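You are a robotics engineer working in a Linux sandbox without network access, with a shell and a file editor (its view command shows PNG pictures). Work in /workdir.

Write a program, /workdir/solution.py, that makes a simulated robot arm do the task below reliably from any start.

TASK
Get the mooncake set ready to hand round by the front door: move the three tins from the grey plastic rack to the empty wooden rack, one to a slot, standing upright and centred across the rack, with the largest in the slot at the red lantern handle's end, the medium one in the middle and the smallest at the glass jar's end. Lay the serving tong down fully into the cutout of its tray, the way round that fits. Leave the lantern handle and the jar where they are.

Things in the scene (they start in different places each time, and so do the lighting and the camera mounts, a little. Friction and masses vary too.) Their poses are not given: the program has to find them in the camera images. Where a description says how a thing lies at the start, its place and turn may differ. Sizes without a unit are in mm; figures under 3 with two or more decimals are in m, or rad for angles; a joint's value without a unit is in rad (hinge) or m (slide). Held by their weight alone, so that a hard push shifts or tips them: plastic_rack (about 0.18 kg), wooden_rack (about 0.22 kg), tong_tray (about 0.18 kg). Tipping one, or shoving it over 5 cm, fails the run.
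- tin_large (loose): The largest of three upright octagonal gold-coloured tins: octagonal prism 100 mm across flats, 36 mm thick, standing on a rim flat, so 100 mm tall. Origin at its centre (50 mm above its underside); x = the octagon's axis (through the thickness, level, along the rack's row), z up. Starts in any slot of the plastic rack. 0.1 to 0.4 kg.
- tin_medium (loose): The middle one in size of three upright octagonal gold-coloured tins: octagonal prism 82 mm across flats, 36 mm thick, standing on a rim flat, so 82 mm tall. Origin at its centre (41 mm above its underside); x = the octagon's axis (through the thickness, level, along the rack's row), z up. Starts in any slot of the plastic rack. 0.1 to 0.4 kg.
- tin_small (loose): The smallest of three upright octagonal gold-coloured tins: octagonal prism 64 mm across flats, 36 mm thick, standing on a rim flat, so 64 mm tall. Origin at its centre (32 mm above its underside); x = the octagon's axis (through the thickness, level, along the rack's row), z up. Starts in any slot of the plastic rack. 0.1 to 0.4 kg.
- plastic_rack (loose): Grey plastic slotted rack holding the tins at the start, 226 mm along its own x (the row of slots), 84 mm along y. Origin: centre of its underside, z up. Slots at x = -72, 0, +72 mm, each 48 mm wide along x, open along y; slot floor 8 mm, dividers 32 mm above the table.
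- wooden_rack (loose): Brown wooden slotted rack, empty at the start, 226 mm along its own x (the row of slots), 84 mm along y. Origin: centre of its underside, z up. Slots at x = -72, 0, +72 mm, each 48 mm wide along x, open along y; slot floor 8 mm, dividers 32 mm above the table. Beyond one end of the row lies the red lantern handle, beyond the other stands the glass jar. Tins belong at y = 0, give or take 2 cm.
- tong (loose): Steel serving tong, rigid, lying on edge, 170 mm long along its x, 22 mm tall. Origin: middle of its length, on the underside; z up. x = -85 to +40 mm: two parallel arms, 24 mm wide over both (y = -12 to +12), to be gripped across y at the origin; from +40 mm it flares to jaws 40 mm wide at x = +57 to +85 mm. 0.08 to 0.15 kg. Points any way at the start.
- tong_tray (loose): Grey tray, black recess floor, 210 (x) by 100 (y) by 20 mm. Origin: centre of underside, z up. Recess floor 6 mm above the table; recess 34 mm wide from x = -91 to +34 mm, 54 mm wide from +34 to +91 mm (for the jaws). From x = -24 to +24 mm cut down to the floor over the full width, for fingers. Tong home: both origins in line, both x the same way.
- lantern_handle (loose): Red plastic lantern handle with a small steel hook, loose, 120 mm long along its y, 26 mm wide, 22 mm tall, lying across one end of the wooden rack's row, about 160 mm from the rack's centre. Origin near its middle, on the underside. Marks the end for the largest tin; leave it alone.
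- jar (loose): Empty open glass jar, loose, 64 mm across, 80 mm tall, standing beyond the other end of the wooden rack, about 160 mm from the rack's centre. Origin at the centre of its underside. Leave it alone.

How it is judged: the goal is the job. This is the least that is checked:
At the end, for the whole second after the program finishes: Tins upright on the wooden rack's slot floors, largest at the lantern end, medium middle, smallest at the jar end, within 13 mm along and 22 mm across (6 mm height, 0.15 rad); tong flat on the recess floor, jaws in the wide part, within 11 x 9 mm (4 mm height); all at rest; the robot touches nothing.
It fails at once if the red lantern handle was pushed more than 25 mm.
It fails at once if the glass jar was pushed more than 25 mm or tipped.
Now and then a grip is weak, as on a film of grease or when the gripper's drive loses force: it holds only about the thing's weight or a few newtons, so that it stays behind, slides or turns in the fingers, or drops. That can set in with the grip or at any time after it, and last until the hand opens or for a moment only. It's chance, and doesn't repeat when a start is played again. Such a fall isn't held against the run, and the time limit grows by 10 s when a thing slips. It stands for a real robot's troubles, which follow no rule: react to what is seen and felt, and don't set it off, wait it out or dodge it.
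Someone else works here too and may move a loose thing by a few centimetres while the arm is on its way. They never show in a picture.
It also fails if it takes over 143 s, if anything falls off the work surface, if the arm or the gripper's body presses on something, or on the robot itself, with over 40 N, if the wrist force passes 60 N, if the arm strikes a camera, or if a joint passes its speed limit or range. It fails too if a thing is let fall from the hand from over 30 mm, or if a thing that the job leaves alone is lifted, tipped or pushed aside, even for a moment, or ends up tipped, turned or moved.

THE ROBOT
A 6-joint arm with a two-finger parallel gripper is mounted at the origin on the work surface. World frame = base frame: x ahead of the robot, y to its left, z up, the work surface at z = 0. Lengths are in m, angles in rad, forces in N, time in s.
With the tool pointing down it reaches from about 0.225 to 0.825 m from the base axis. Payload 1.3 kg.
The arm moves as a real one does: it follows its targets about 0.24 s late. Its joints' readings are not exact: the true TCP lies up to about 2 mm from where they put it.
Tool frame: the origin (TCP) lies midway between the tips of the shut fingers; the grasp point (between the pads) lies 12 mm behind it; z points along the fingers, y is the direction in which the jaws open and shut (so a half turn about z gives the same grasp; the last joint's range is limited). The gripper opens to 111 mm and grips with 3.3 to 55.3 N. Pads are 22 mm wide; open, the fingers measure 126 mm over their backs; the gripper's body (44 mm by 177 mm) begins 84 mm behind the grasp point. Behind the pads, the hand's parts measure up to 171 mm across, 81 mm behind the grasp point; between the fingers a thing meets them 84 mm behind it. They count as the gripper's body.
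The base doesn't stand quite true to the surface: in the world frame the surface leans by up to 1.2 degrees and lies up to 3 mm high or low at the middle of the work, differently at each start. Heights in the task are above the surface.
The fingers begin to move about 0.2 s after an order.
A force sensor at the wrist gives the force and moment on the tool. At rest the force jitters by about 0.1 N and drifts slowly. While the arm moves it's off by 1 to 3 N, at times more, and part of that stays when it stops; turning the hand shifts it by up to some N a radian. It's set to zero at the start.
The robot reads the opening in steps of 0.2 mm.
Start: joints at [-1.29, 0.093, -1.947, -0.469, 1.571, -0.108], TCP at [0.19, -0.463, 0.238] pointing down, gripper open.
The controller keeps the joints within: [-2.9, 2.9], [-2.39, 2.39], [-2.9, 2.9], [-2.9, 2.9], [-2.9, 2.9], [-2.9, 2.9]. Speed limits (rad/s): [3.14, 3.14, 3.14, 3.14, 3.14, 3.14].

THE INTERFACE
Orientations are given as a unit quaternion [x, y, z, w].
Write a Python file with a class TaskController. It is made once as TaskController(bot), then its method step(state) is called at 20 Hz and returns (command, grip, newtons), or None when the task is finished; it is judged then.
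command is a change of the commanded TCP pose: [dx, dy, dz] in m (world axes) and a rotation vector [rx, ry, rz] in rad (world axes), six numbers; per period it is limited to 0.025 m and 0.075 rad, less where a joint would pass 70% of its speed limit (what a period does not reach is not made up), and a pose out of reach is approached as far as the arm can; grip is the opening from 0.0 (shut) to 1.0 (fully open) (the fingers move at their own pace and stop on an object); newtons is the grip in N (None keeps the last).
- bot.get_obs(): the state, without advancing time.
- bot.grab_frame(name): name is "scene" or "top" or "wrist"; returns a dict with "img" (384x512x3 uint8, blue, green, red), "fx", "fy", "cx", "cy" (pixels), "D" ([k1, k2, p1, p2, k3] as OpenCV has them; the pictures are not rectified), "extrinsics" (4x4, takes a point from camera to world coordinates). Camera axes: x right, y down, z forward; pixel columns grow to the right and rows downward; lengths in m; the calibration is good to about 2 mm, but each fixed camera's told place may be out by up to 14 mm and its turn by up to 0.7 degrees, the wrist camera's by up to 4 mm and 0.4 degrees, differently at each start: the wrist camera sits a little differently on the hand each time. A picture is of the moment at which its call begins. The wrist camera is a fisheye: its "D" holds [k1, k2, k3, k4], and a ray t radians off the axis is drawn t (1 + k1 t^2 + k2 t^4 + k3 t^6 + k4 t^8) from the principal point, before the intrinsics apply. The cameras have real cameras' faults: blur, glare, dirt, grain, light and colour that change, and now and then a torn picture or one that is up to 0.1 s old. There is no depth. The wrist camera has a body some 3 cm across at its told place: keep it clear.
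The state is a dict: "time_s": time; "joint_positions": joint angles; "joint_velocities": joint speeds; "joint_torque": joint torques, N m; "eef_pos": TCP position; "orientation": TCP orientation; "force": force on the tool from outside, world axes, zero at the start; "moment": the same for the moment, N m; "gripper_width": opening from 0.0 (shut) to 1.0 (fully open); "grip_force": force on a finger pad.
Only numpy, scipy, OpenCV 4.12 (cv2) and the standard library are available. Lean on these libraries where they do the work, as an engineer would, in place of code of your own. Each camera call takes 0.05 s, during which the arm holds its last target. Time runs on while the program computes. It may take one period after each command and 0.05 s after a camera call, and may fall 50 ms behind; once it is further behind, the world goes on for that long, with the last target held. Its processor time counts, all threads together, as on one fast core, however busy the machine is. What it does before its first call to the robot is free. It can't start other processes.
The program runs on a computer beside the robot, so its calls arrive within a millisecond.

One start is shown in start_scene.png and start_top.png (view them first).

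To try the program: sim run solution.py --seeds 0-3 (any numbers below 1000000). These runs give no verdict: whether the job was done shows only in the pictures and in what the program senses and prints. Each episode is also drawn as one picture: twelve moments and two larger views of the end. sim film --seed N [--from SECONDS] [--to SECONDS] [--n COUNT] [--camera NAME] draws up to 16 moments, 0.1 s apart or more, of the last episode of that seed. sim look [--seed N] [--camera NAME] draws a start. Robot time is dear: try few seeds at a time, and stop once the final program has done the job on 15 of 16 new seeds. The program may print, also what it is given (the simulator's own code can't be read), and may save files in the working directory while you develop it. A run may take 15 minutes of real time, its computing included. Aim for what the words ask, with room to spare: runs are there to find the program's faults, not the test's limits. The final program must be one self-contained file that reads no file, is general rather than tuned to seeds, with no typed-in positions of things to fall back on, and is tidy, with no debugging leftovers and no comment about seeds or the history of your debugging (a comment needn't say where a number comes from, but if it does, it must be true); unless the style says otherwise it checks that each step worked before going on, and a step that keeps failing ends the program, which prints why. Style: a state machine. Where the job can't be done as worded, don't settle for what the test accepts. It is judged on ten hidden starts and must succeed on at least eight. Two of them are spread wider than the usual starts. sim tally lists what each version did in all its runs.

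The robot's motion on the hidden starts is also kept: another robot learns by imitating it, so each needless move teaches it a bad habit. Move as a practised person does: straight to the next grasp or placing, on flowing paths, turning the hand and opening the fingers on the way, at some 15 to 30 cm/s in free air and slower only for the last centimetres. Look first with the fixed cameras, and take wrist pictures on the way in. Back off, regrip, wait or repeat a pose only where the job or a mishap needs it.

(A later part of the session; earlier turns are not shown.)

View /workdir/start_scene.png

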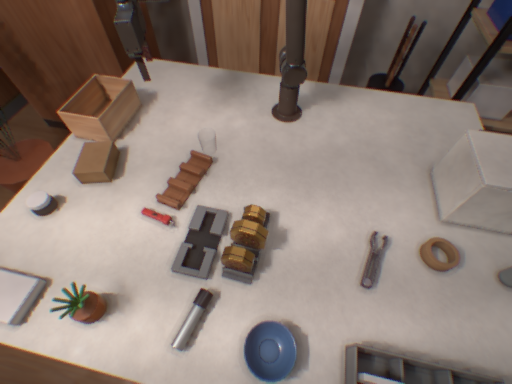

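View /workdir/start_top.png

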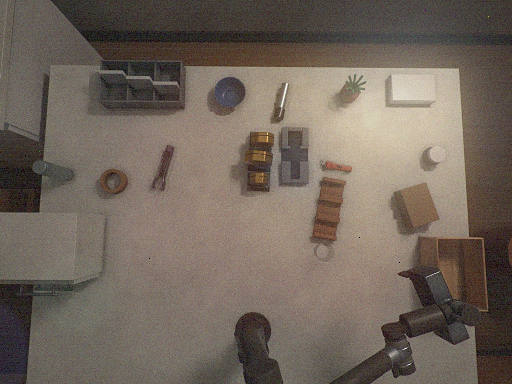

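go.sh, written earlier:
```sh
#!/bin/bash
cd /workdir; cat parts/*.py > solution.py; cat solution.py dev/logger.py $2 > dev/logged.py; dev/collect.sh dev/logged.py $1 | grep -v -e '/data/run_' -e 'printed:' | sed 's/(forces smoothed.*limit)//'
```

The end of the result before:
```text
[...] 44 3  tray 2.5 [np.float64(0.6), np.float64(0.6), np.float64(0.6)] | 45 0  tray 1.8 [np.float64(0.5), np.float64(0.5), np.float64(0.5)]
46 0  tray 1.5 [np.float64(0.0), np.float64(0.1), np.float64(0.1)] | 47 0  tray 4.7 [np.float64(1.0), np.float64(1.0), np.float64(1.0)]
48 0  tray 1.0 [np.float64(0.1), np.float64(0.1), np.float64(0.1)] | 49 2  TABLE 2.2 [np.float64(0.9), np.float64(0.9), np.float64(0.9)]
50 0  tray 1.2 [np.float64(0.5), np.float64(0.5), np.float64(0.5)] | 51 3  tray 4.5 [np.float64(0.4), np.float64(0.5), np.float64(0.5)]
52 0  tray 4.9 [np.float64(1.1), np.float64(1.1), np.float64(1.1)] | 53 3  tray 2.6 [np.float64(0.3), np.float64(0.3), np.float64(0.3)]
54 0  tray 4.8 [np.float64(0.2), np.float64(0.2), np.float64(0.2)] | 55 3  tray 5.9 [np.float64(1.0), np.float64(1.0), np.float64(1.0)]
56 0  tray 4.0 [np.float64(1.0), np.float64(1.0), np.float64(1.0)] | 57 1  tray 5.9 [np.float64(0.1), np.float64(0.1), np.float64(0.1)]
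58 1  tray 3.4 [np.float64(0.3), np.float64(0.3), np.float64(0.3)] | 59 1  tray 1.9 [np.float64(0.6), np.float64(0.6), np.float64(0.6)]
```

```bash
cd /workdir; sed -i 's/box(21, 25, -9, 9, 16, 20)/box(21, 25, -9, 9, 15, 19)/' parts/a_geom.py; dev/go.sh 48,49,46,0; python3 dev/ends.py 48 49 46 0
```

View /workdir/pics/a.png

```text
seed 48: ran (31.29 s, 0.19 s of it while the program computed)
  peaks : {'wrist_N': 6.42, 'joint_speed': 0.36}; upsets: ['tong was moved 16 mm at 1.8 s']
    2.0 s: the tong points the other way.
    reach@0.0 grip@3.7 carry@4.1 set_d@8.2 relea@9.1 check@9.4 reach@9.7 grip@12.6 carry@13.0 set_d@15.0 relea@16.1 check@16.4 reach@16.5 grip@18.7 carry@19.1 set_d@21.5 relea@22.5 check@22.7 reach@22.9 grip@25.1 carry@25.5 set_d@27.8 relea@28.8 check@29.0 leave@29.2 done@29.9 todo []
seed 49: stopped at 40.98 s: the program stopped with an error, or used up its computing time (40.98 s, 0.13 s of it while the program computed)
  peaks : {'wrist_N': 6.25, 'joint_speed': 0.42}; upsets: ['tong was moved 26 mm at 5.7 s']
    Traceback (most recent call last):
      File "/workdir/dev/logged.py", line 1328, in step
        t = _tm.process_time(); r = super().step(st)
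                                    ~~~~~~~~~~~~^^^^
      File "/workdir/dev/logged.py", line 966, in step
        following = self.handlers[self.state](fresh)
      File "/workdir/dev/logged.py", line 1178, in carry
        view, hand = self.wrist_view()
                     ~~~~~~~~~~~~~~~^^
      File "/workdir/dev/logged.py", line 995, in wrist_view
        view = View(self.bot.grab_frame("wrist"), fisheye=True)
                    ~~~~~~~~~~~~~~~~~~~^^^^^^^^^
      File "/workdir/dev/logged.py", line 1305, in grab_frame
        st = s.b.get_obs(); f = s.b.grab_frame(n); s.out(('frame', n, st, f)); return f
                                                   ~~~~~^^^^^^^^^^^^^^^^^^^^^
      File "/workdir/dev/logged.py", line 1326, in out
        def out(s, x): _pk.dump(x, s.f); s.f.flush()
                       ~~~~~~~~^^^^^^^^
    OSError: [Errno 27] File too large
seed 46: ran (30.04 s, 0.19 s of it while the program computed)
  peaks : {'wrist_N': 6.6, 'joint_speed': 0.43}
    reach@0.0 grip@4.0 carry@4.4 set_d@6.2 relea@7.2 check@7.4 reach@7.6 grip@10.2 carry@10.6 set_d@13.3 relea@14.2 check@14.5 reach@14.6 grip@17.1 carry@17.5 set_d@20.0 relea@20.9 check@21.1 reach@21.3 grip@23.7 carry@24.1 set_d@26.8 relea@27.5 check@27.8 leave@27.9 done@28.6 todo []
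seed 0: ran (40.22 s, 0.52 s of it while the program computed)
  peaks : {'wrist_N': 24.49, 'joint_speed': 0.44}
    4.0 s: the large tin stayed behind.
    reach@0.0 grip@3.1 carry@3.5 find@4.0 reach@5.5 grip@7.0 carry@7.4 set_d@10.6 relea@11.7 check@11.9 reach@12.1 grip@15.8 carry@16.2 set_d@19.8 relea@20.9 check@21.1 reach@21.3 grip@25.2 carry@25.6 set_d@28.2 relea@29.1 check@29.4 reach@29.7 grip@32.6 carry@33.0 set_d@36.8 relea@37.8 check@38.1 leave@38.2 done@38.8 todo []
seed 0 drawn, picture: /workdir/pics/film_70_0.png
seed 46 drawn, picture: /workdir/pics/film_70_46.png
seed 48 drawn, picture: /workdir/pics/film_70_48.png
seed 49 drawn, picture: /workdir/pics/film_70_49.png
4 run
```

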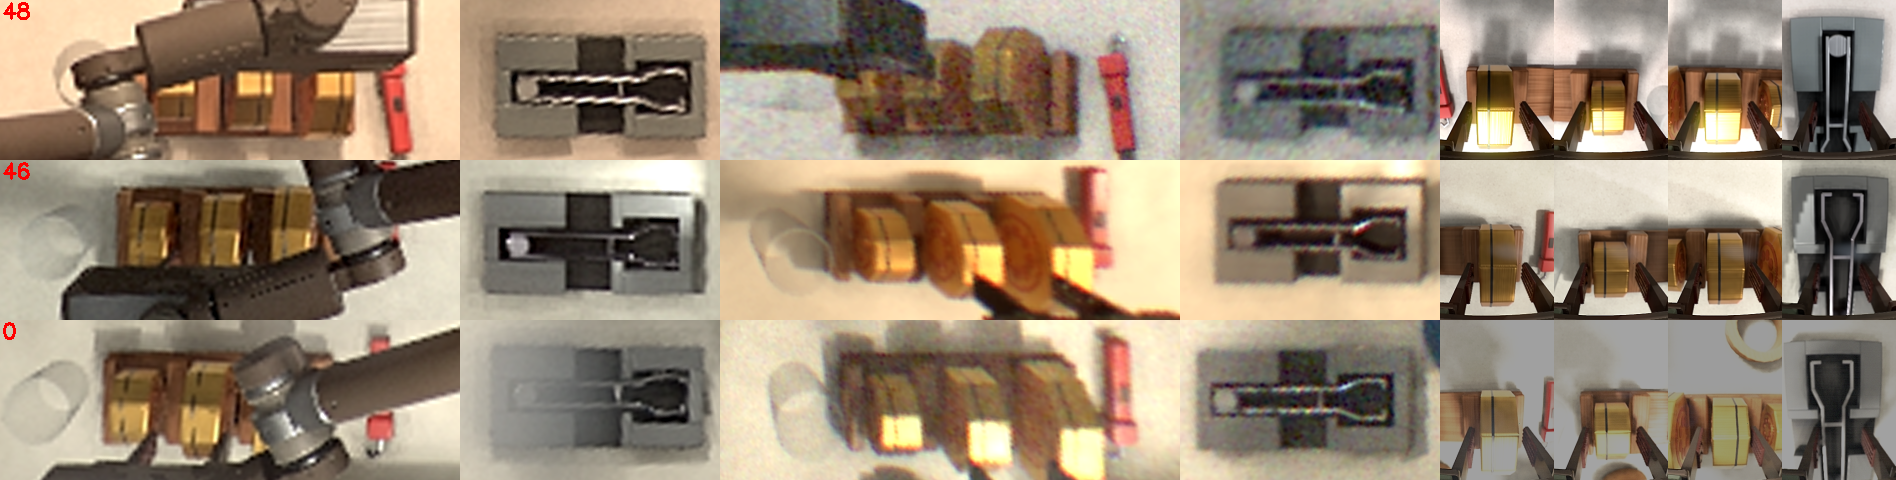

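```bash
cd /workdir; python3 dev/tr.py 0 2.6 5.6 | cut -c1-140; python3 dev/tr.py 49 16 41 | awk '{print $2}' | uniq -c | grep -v 'fit\|[0-9]\.[0-9]' | awk '{a[NR]=$2} END{for(i=1;i<=NR;i++) if(a[i]!=a[i-1]) printf "%s ",a[i]}'
python3 - <<'E'
import sys; sys.path.insert(0,'dev')
from lib import *
for s in (0,46,48,49):
    H=[e for e in events(s) if e[0]=='hand']; print(s,np.array([e[2] for e in H]).round(2),sum(e[3]>0 for e in H))
E=events(0); ims=[]
for i,e in enumerate(E):
    if e[0]=='frame' and e[1]=='wrist' and 2.4<e[2]['time_s']<5.6: ims.append(bright(e[3]['img']))
cv2.imwrite('pics/a.png',grid(ims,3))
E
```

View /workdir/pics/a.png

```text
2.67 REACH [ 440.7 -224.3   71.4 -115.1] [ 438.9 -225.8   97.1 -114.8] tr [-0.6 -2.4  4.7] F [ 2.2 -1.3 -1.1] w58.1 g0 3ms
2.72 REACH [ 440.7 -224.3   69.9 -115.1] [ 438.9 -225.4   92.5 -114.8] tr [-0.8 -2.4  4.9] F [ 2.2 -0.6 -1.4] w58.1 g0 5ms
2.77 REACH [ 440.7 -224.3   68.8 -115.1] [ 439.3 -225.5   88.5 -114.9] tr [-0.9 -2.5  5. ] F [ 2.7 -0.8 -1.1] w58.1 g0 5ms
2.82 REACH [ 440.7 -224.3   67.9 -115.1] [ 439.5 -225.5   84.8 -114.8] tr [-0.9 -2.6  5.2] F [ 2.2 -1.2 -0.9] w58.1 g0 4ms
2.87 REACH [ 440.7 -224.3   67.3 -115.1] [ 439.8 -225.6   81.8 -114.8] tr [-0.9 -2.7  5.4] F [ 2.1 -1.5 -0.7] w58.1 g0 3ms
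2.92 REACH [ 440.7 -224.3   66.9 -115.1] [ 440.2 -225.7   79.4 -114.8] tr [-0.9 -2.8  5.8] F [ 2.6 -1.3 -0.8] w58.1 g0 3ms
2.97 REACH [ 440.6 -224.3   66.6 -115.1] [ 440.4 -225.8   77.4 -114.8] tr [-0.9 -3.   6.1] F [ 2.4 -1.1 -0.5] w58.1 g0 4ms
3.02 REACH [ 440.6 -224.3   66.4 -115.1] [ 440.5 -226.    75.7 -114.8] tr [-0.9 -3.2  6.5] F [ 2.  -1.7 -0.5] w58.1 g0 3ms
3.07 REACH [ 440.6 -224.3   66.2 -115.1] [ 440.6 -226.1   74.3 -114.8] tr [-0.9 -3.3  6.8] F [ 2.4 -1.2 -0.7] w58.1 g0 3ms
3.12 GRIP [ 440.6 -224.3   66.2 -115.1] [ 440.7 -226.1   73.2 -114.8] tr [-0.9 -3.5  7.1] F [ 2.5 -1.3 -0.9] w58.1 g0 4ms
3.17 GRIP [ 440.6 -224.3   66.1 -115.1] [ 440.7 -226.1   72.3 -114.8] tr [-0.9 -3.5  7.1] F [ 2.1 -1.4 -0.9] w58.1 g0 2ms
3.22 GRIP [ 440.6 -224.3   66.1 -115.1] [ 440.7 -226.1   71.5 -114.8] tr [-0.9 -3.5  7.1] F [ 2.2 -1.5 -0.5] w58.1 g0 1ms
3.27 GRIP [ 440.6 -224.3   66.  -115.1] [ 440.7 -226.    70.8 -114.8] tr [-0.9 -3.5  7.1] F [ 2.3 -1.3 -0.5] w58.1 g0 1ms
3.32 GRIP [ 440.6 -224.3   66.  -115.1] [ 440.7 -225.9   70.2 -114.8] tr [-0.9 -3.5  7.1] F [ 2.3 -1.5 -0.7] w58.1 g0 1ms
3.37 GRIP [ 440.6 -224.3   66.  -115.1] [ 440.7 -225.9   69.9 -114.8] tr [-0.9 -3.5  7.1] F [ 2.1 -1.6 -0.6] w54.5 g0 2ms
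3.42 GRIP [ 440.6 -224.3   66.  -115.1] [ 440.7 -225.9   69.6 -114.8] tr [-0.9 -3.5  7.1] F [ 2.1 -1.4 -0.6] w48.2 g0 1ms
3.47 GRIP [ 440.6 -224.3   66.  -115.1] [ 440.7 -225.8   69.4 -114.8] tr [-0.9 -3.5  7.1] F [ 2.  -1.3 -0.6] w40.8 g0 1ms
3.52 CARRY [ 440.6 -224.3   68.5 -115.1] [ 440.6 -226.    69.3 -114.8] tr [-0.9 -3.5  7.1] F [ 1.3 -0.8  0.8] w35.9 g22 8ms
3.57 CARRY [ 440.6 -224.3   73.5 -115.1] [ 440.6 -226.    69.3 -114.8] tr [-0.9 -3.7  7.6] F [ 1.9 -1.2 -0.3] w35.9 g22 7ms
3.62 CARRY [ 440.6 -224.3   81.  -115.1] [ 440.6 -226.    69.3 -114.8] tr [-0.9 -4.   8. ] F [ 1.7 -1.1  0.2] w35.9 g22 7ms
3.67 CARRY [ 440.6 -224.3   90.  -115.1] [ 440.6 -226.    69.2 -114.8] tr [-0.9 -4.2  8.3] F [ 2.3 -1.7 -1.3] w35.9 g16 6ms
3.72 CARRY [ 440.9 -221.8   97.8 -115. ] [ 440.3 -225.8   69.2 -114.8] tr [-1.  -4.3  8.5] F [ 3.6 -2.4 -0.2] w35.9 g6 5ms
3.77 CARRY [ 441.4 -216.9  104.5 -114.7] [ 437.7 -224.2   69.2 -114.9] tr [-1.4 -4.2  8.4] F [ 2.  -1.7 -2. ] w35.9 g5 5ms
3.82 CARRY [ 442.1 -209.6  110.1 -114.4] [ 436.1 -222.8   71.7 -114.9] tr [-2.  -3.9  8.1] F [ 2.4 -1.2 -2.5] w35.9 g5 5ms
3.87 CARRY [ 443.  -199.8  114.7 -114. ] [ 436.4 -222.5   77.3 -114.9] tr [-2.5 -3.6  7.9] F [ 2.2 -1.3 -1.6] w35.9 g5 7ms
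3.92 CARRY [ 444.2 -187.5  118.5 -113.4] [ 436.6 -221.8   83.5 -114.9] tr [-2.9 -3.4  7.8] F [ 2.4 -1.5 -1.9] w35.9 g5 7ms
3.97 CARRY [ 445.6 -172.8  121.4 -112.7] [ 437.1 -220.3   89.9 -114.9] tr [-3.2 -3.3  7.8] F [ 2.4 -1.8 -1.5] w35.9 g5 8ms
      4.02 hand [ 3.3 -0.1 38.2] [ 0. -0. -1.] q 0.29 0
4.02 FIND [ 447.5 -153.2  121.4 -111.8] [ 437.1 -217.9   96.1 -115. ] tr [-3.6 -3.4  7.8] F [ 2.3 -1.6 -0.8] w35.9 g5 69ms
4.12 FIND [ 448.2 -145.9  121.4 -111.5] [ 440.  -204.9  107.  -114.3] tr [-3.8 -3.6  7.8] F [ 2.3 -2.6 -0.9] w34.2 g0 1ms
4.17 FIND [ 448.7 -141.   121.4 -111.2] [ 444.  -195.1  112.3 -113.8] tr [-3.5 -3.6  7.9] F [ 1.9 -2.3 -0.6] w18.3 g0 1ms
4.22 FIND [ 448.9 -138.5  121.4 -111.1] [ 447.9 -184.6  116.5 -113.3] tr [-2.8 -3.1  8.2] F [ 3.1 -1.5  0.5] w6.5 g0 2ms
4.27 FIND [ 448.9 -138.5  121.4 -111.1] [ 449.1 -175.3  118.6 -112.7] tr [-2.2 -2.9  8.4] F [ 2.3 -2.  -0.2] w2.2 g0 1ms
4.32 FIND [ 448.9 -138.5  121.4 -111.1] [ 450.5 -164.9  119.7 -112.1] tr [-1.7 -2.5  8.5] F [ 2.  -1.1 -0.7] w5.8 g0 1ms
4.37 FIND [ 448.9 -138.5  121.4 -111.1] [ 451.7 -155.9  120.4 -111.6] tr [-1.2 -2.2  8.6] F [ 2.2  0.3 -0.9] w12.1 g0 2ms
4.42 FIND [ 448.9 -138.5  121.4 -111.1] [ 451.2 -151.9  121.  -111.5] tr [-1.  -2.2  8.7] F [ 1.6 -1.2 -0.7] w19.5 g0 1ms
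4.47 FIND [ 448.9 -138.5  121.4 -111.1] [ 450.9 -148.2  121.4 -111.3] tr [-0.8 -2.3  8.8] F [ 2.  -0.7 -1. ] w27.2 g0 1ms
4.52 FIND [ 448.5 -140.9  123.9 -111.2] [ 450.7 -145.6  121.8 -111.2] tr [-0.7 -2.5  8.8] F [ 2.  -1.2 -0.8] w35.2 g0 4ms
4.57 FIND [ 447.7 -145.8  128.9 -111.5] [ 450.2 -144.3  122.  -111.2] tr [-0.6 -2.7  8.9] F [ 2.2 -1.3 -0.8] w43.0 g0 4ms
4.62 FIND [ 446.5 -153.1  133.9 -111.8] [ 449.9 -143.1  122.3 -111.2] tr [-0.6 -2.9  9. ] F [ 2.1 -0.8 -0.9] w50.9 g0 4ms
4.67 FIND [ 445.  -162.8  138.  -112.3] [ 449.2 -142.9  122.8 -111.2] tr [-0.7 -3.1  9.2] F [ 2.2 -1.3 -1.2] w55.5 g0 5ms
4.72 FIND [ 443.5 -172.1  141.2 -112.7] [ 447.9 -143.1  123.8 -111.3] tr [-0.8 -3.4  9.4] F [ 2.2 -1.2 -0.6] w57.2 g0 4ms
4.77 FIND [ 442.1 -180.4  143.7 -113.1] [ 445.8 -143.9  124.7 -111.3] tr [-1.3 -3.5  9.4] F [ 1.4 -0.9 -1.2] w57.7 g0 4ms
4.82 FIND [ 440.9 -187.7  145.6 -113.4] [ 444.3 -148.   126.9 -111.5] tr [-1.8 -3.7  9.2] F [ 1.8 -0.8 -1.7] w57.9 g0 4ms
4.87 FIND [ 439.9 -194.1  147.  -113.7] [ 444.2 -154.2  130.7 -111.8] tr [-2.  -4.1  9.2] F [ 2.2 -1.1 -0.7] w57.9 g0 5ms
4.92 FIND [ 439.  -199.6  147.9 -114. ] [ 444.2 -161.5  134.8 -112.1] tr [-2.1 -4.5  9.3] F [ 2.5 -1.  -0.4] w57.9 g0 4ms
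4.97 FIND [ 438.2 -204.3  148.6 -114.2] [ 443.7 -169.   138.1 -112.5] tr [-2.1 -5.   9.5] F [ 2.3 -1.2 -0.3] w58.1 g0 4ms
5.02 FIND [ 437.6 -208.2  149.1 -114.4] [ 443.1 -176.3  140.9 -112.9] tr [-2.  -5.4  9.6] F [ 2.5 -1.6 -0.8] w58.1 g0 4ms
5.07 FIND [ 437.1 -211.4  149.4 -114.6] [ 442.3 -183.1  143.1 -113.2] tr [-1.9 -5.8  9.8] F [ 2.3 -1.7 -1.3] w58.1 g0 5ms
5.12 FIND [ 436.7 -214.   149.6 -114.7] [ 441.5 -189.3  144.9 -113.5] tr [-1.9 -6.2  9.9] F [ 1.7 -1.3 -0.9] w58.1 g0 4ms
5.17 FIND [ 436.4 -215.9  149.7 -114.8] [ 440.6 -194.8  146.3 -113.8] tr [-1.8 -6.4  9.9] F [ 1.8 -2.2 -1.2] w58.1 g0 5ms
5.22 FIND [ 436.1 -217.4  149.8 -114.8] [ 439.8 -199.7  147.5 -114. ] tr [-1.8 -6.7 10. ] F [ 2.6 -1.8 -0.6] w58.1 g0 5ms
5.27 FIND [ 435.9 -218.5  149.9 -114.9] [ 439.  -203.9  148.5 -114.2] tr [-1.8 -6.8 10.1] F [ 2.5 -1.9 -0.7] w58.1 g0 5ms
5.32 FIND [ 435.8 -219.3  149.9 -114.9] [ 438.4 -207.5  149.4 -114.4] tr [-1.8 -7.  10.3] F [ 2.4 -1.4 -1.3] w58.1 g0 5ms
5.37 FIND [ 435.7 -219.9  149.9 -115. ] [ 437.8 -210.4  150.2 -114.6] tr [-1.7 -7.1 10.4] F [ 2.1 -1.3 -0.6] w58.1 g0 4ms
5.42 FIND [ 435.7 -220.3  150.  -115. ] [ 437.3 -212.7  150.8 -114.7] tr [-1.7 -7.2 10.6] F [ 2.  -1.2 -1. ] w58.1 g0 5ms
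      5.47 fallen [ 435.4 -218.3   56.   155. ] [-0.01 -0.03  1.  ] q 0.38
5.47 REACH [ 435.5 -219.   142.7 -115. ] [ 437.1 -214.5  151.3 -114.7] tr [-1.7 -7.2 10.8] F [ 2.  -1.4 -0.7] w58.1 g0 1774ms
CARRY hand CARRY hand CARRY hand CARRY hand CARRY hand CARRY hand CARRY hand SET_D RELEA CHECK REACH GRIP CARRY hand CARRY hand CARRY hand CARRY SET_D RELEA CHECK REACH GRIP CARRY hand CARRY hand CARRY hand CARRY hand CARRY hand CARRY hand CARRY hand CARRY hand CARRY hand CARRY hand CARRY hand CARRY hand CARRY hand CARRY hand CARRY hand SET_D RELEA CHECK REACH GRIP CARRY hand CARRY hand CARRY hand CARRY hand CARRY hand CARRY 0 [0.29 0.34 0.35 0.33 0.34 0.4  0.4  0.4  0.39 0.37 0.35 0.37 0.35 0.34 0.36 0.33 0.32 0.31 0.32 0.32 0.34 0.34 0.37 0.36 0.34 0.31 0.34 0.31 0.35 0.38 0.38 0.37 0.38
 0.36 0.37 0.35 0.35 0.36 0.33 0.34 0.31 0.31 0.32 0.33 0.33 0.35 0.34] 0
46 [0.32 0.29 0.33 0.33 0.33 0.33 0.36 0.35 0.35 0.4  0.41 0.39 0.4  0.39 0.39 0.39 0.37 0.35 0.35 0.35 0.34 0.21 0.32 0.38 0.36 0.38 0.38 0.38 0.35 0.34 0.39 0.42 0.37
 0.37 0.36 0.37 0.35 0.4  0.4  0.39 0.39] 0
48 [0.   0.36 0.37 0.35 0.37 0.37 0.37 0.36 0.35 0.23 0.36 0.35 0.31 0.31 0.31 0.35 0.38 0.26 0.21 0.38 0.39 0.37 0.37 0.38 0.37 0.37 0.38 0.33 0.34 0.36 0.32 0.34 0.35
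 0.3  0.32 0.36 0.34 0.33 0.32 0.34 0.36 0.31 0.35 0.33 0.33 0.34 0.35 0.35 0.36 0.37] 1
49 [0.39 0.41 0.41 0.4  0.41 0.4  0.4  0.38 0.35 0.32 0.37 0.38 0.38 0.36 0.39 0.39 0.37 0.33 0.38 0.36 0.38 0.38 0.36 0.39 0.39 0.32 0.33 0.36 0.36 0.33 0.32 0.34 0.34
 0.38 0.4  0.4  0.38 0.37 0.39 0.4  0.37 0.37 0.38 0.39 0.37] 1
```

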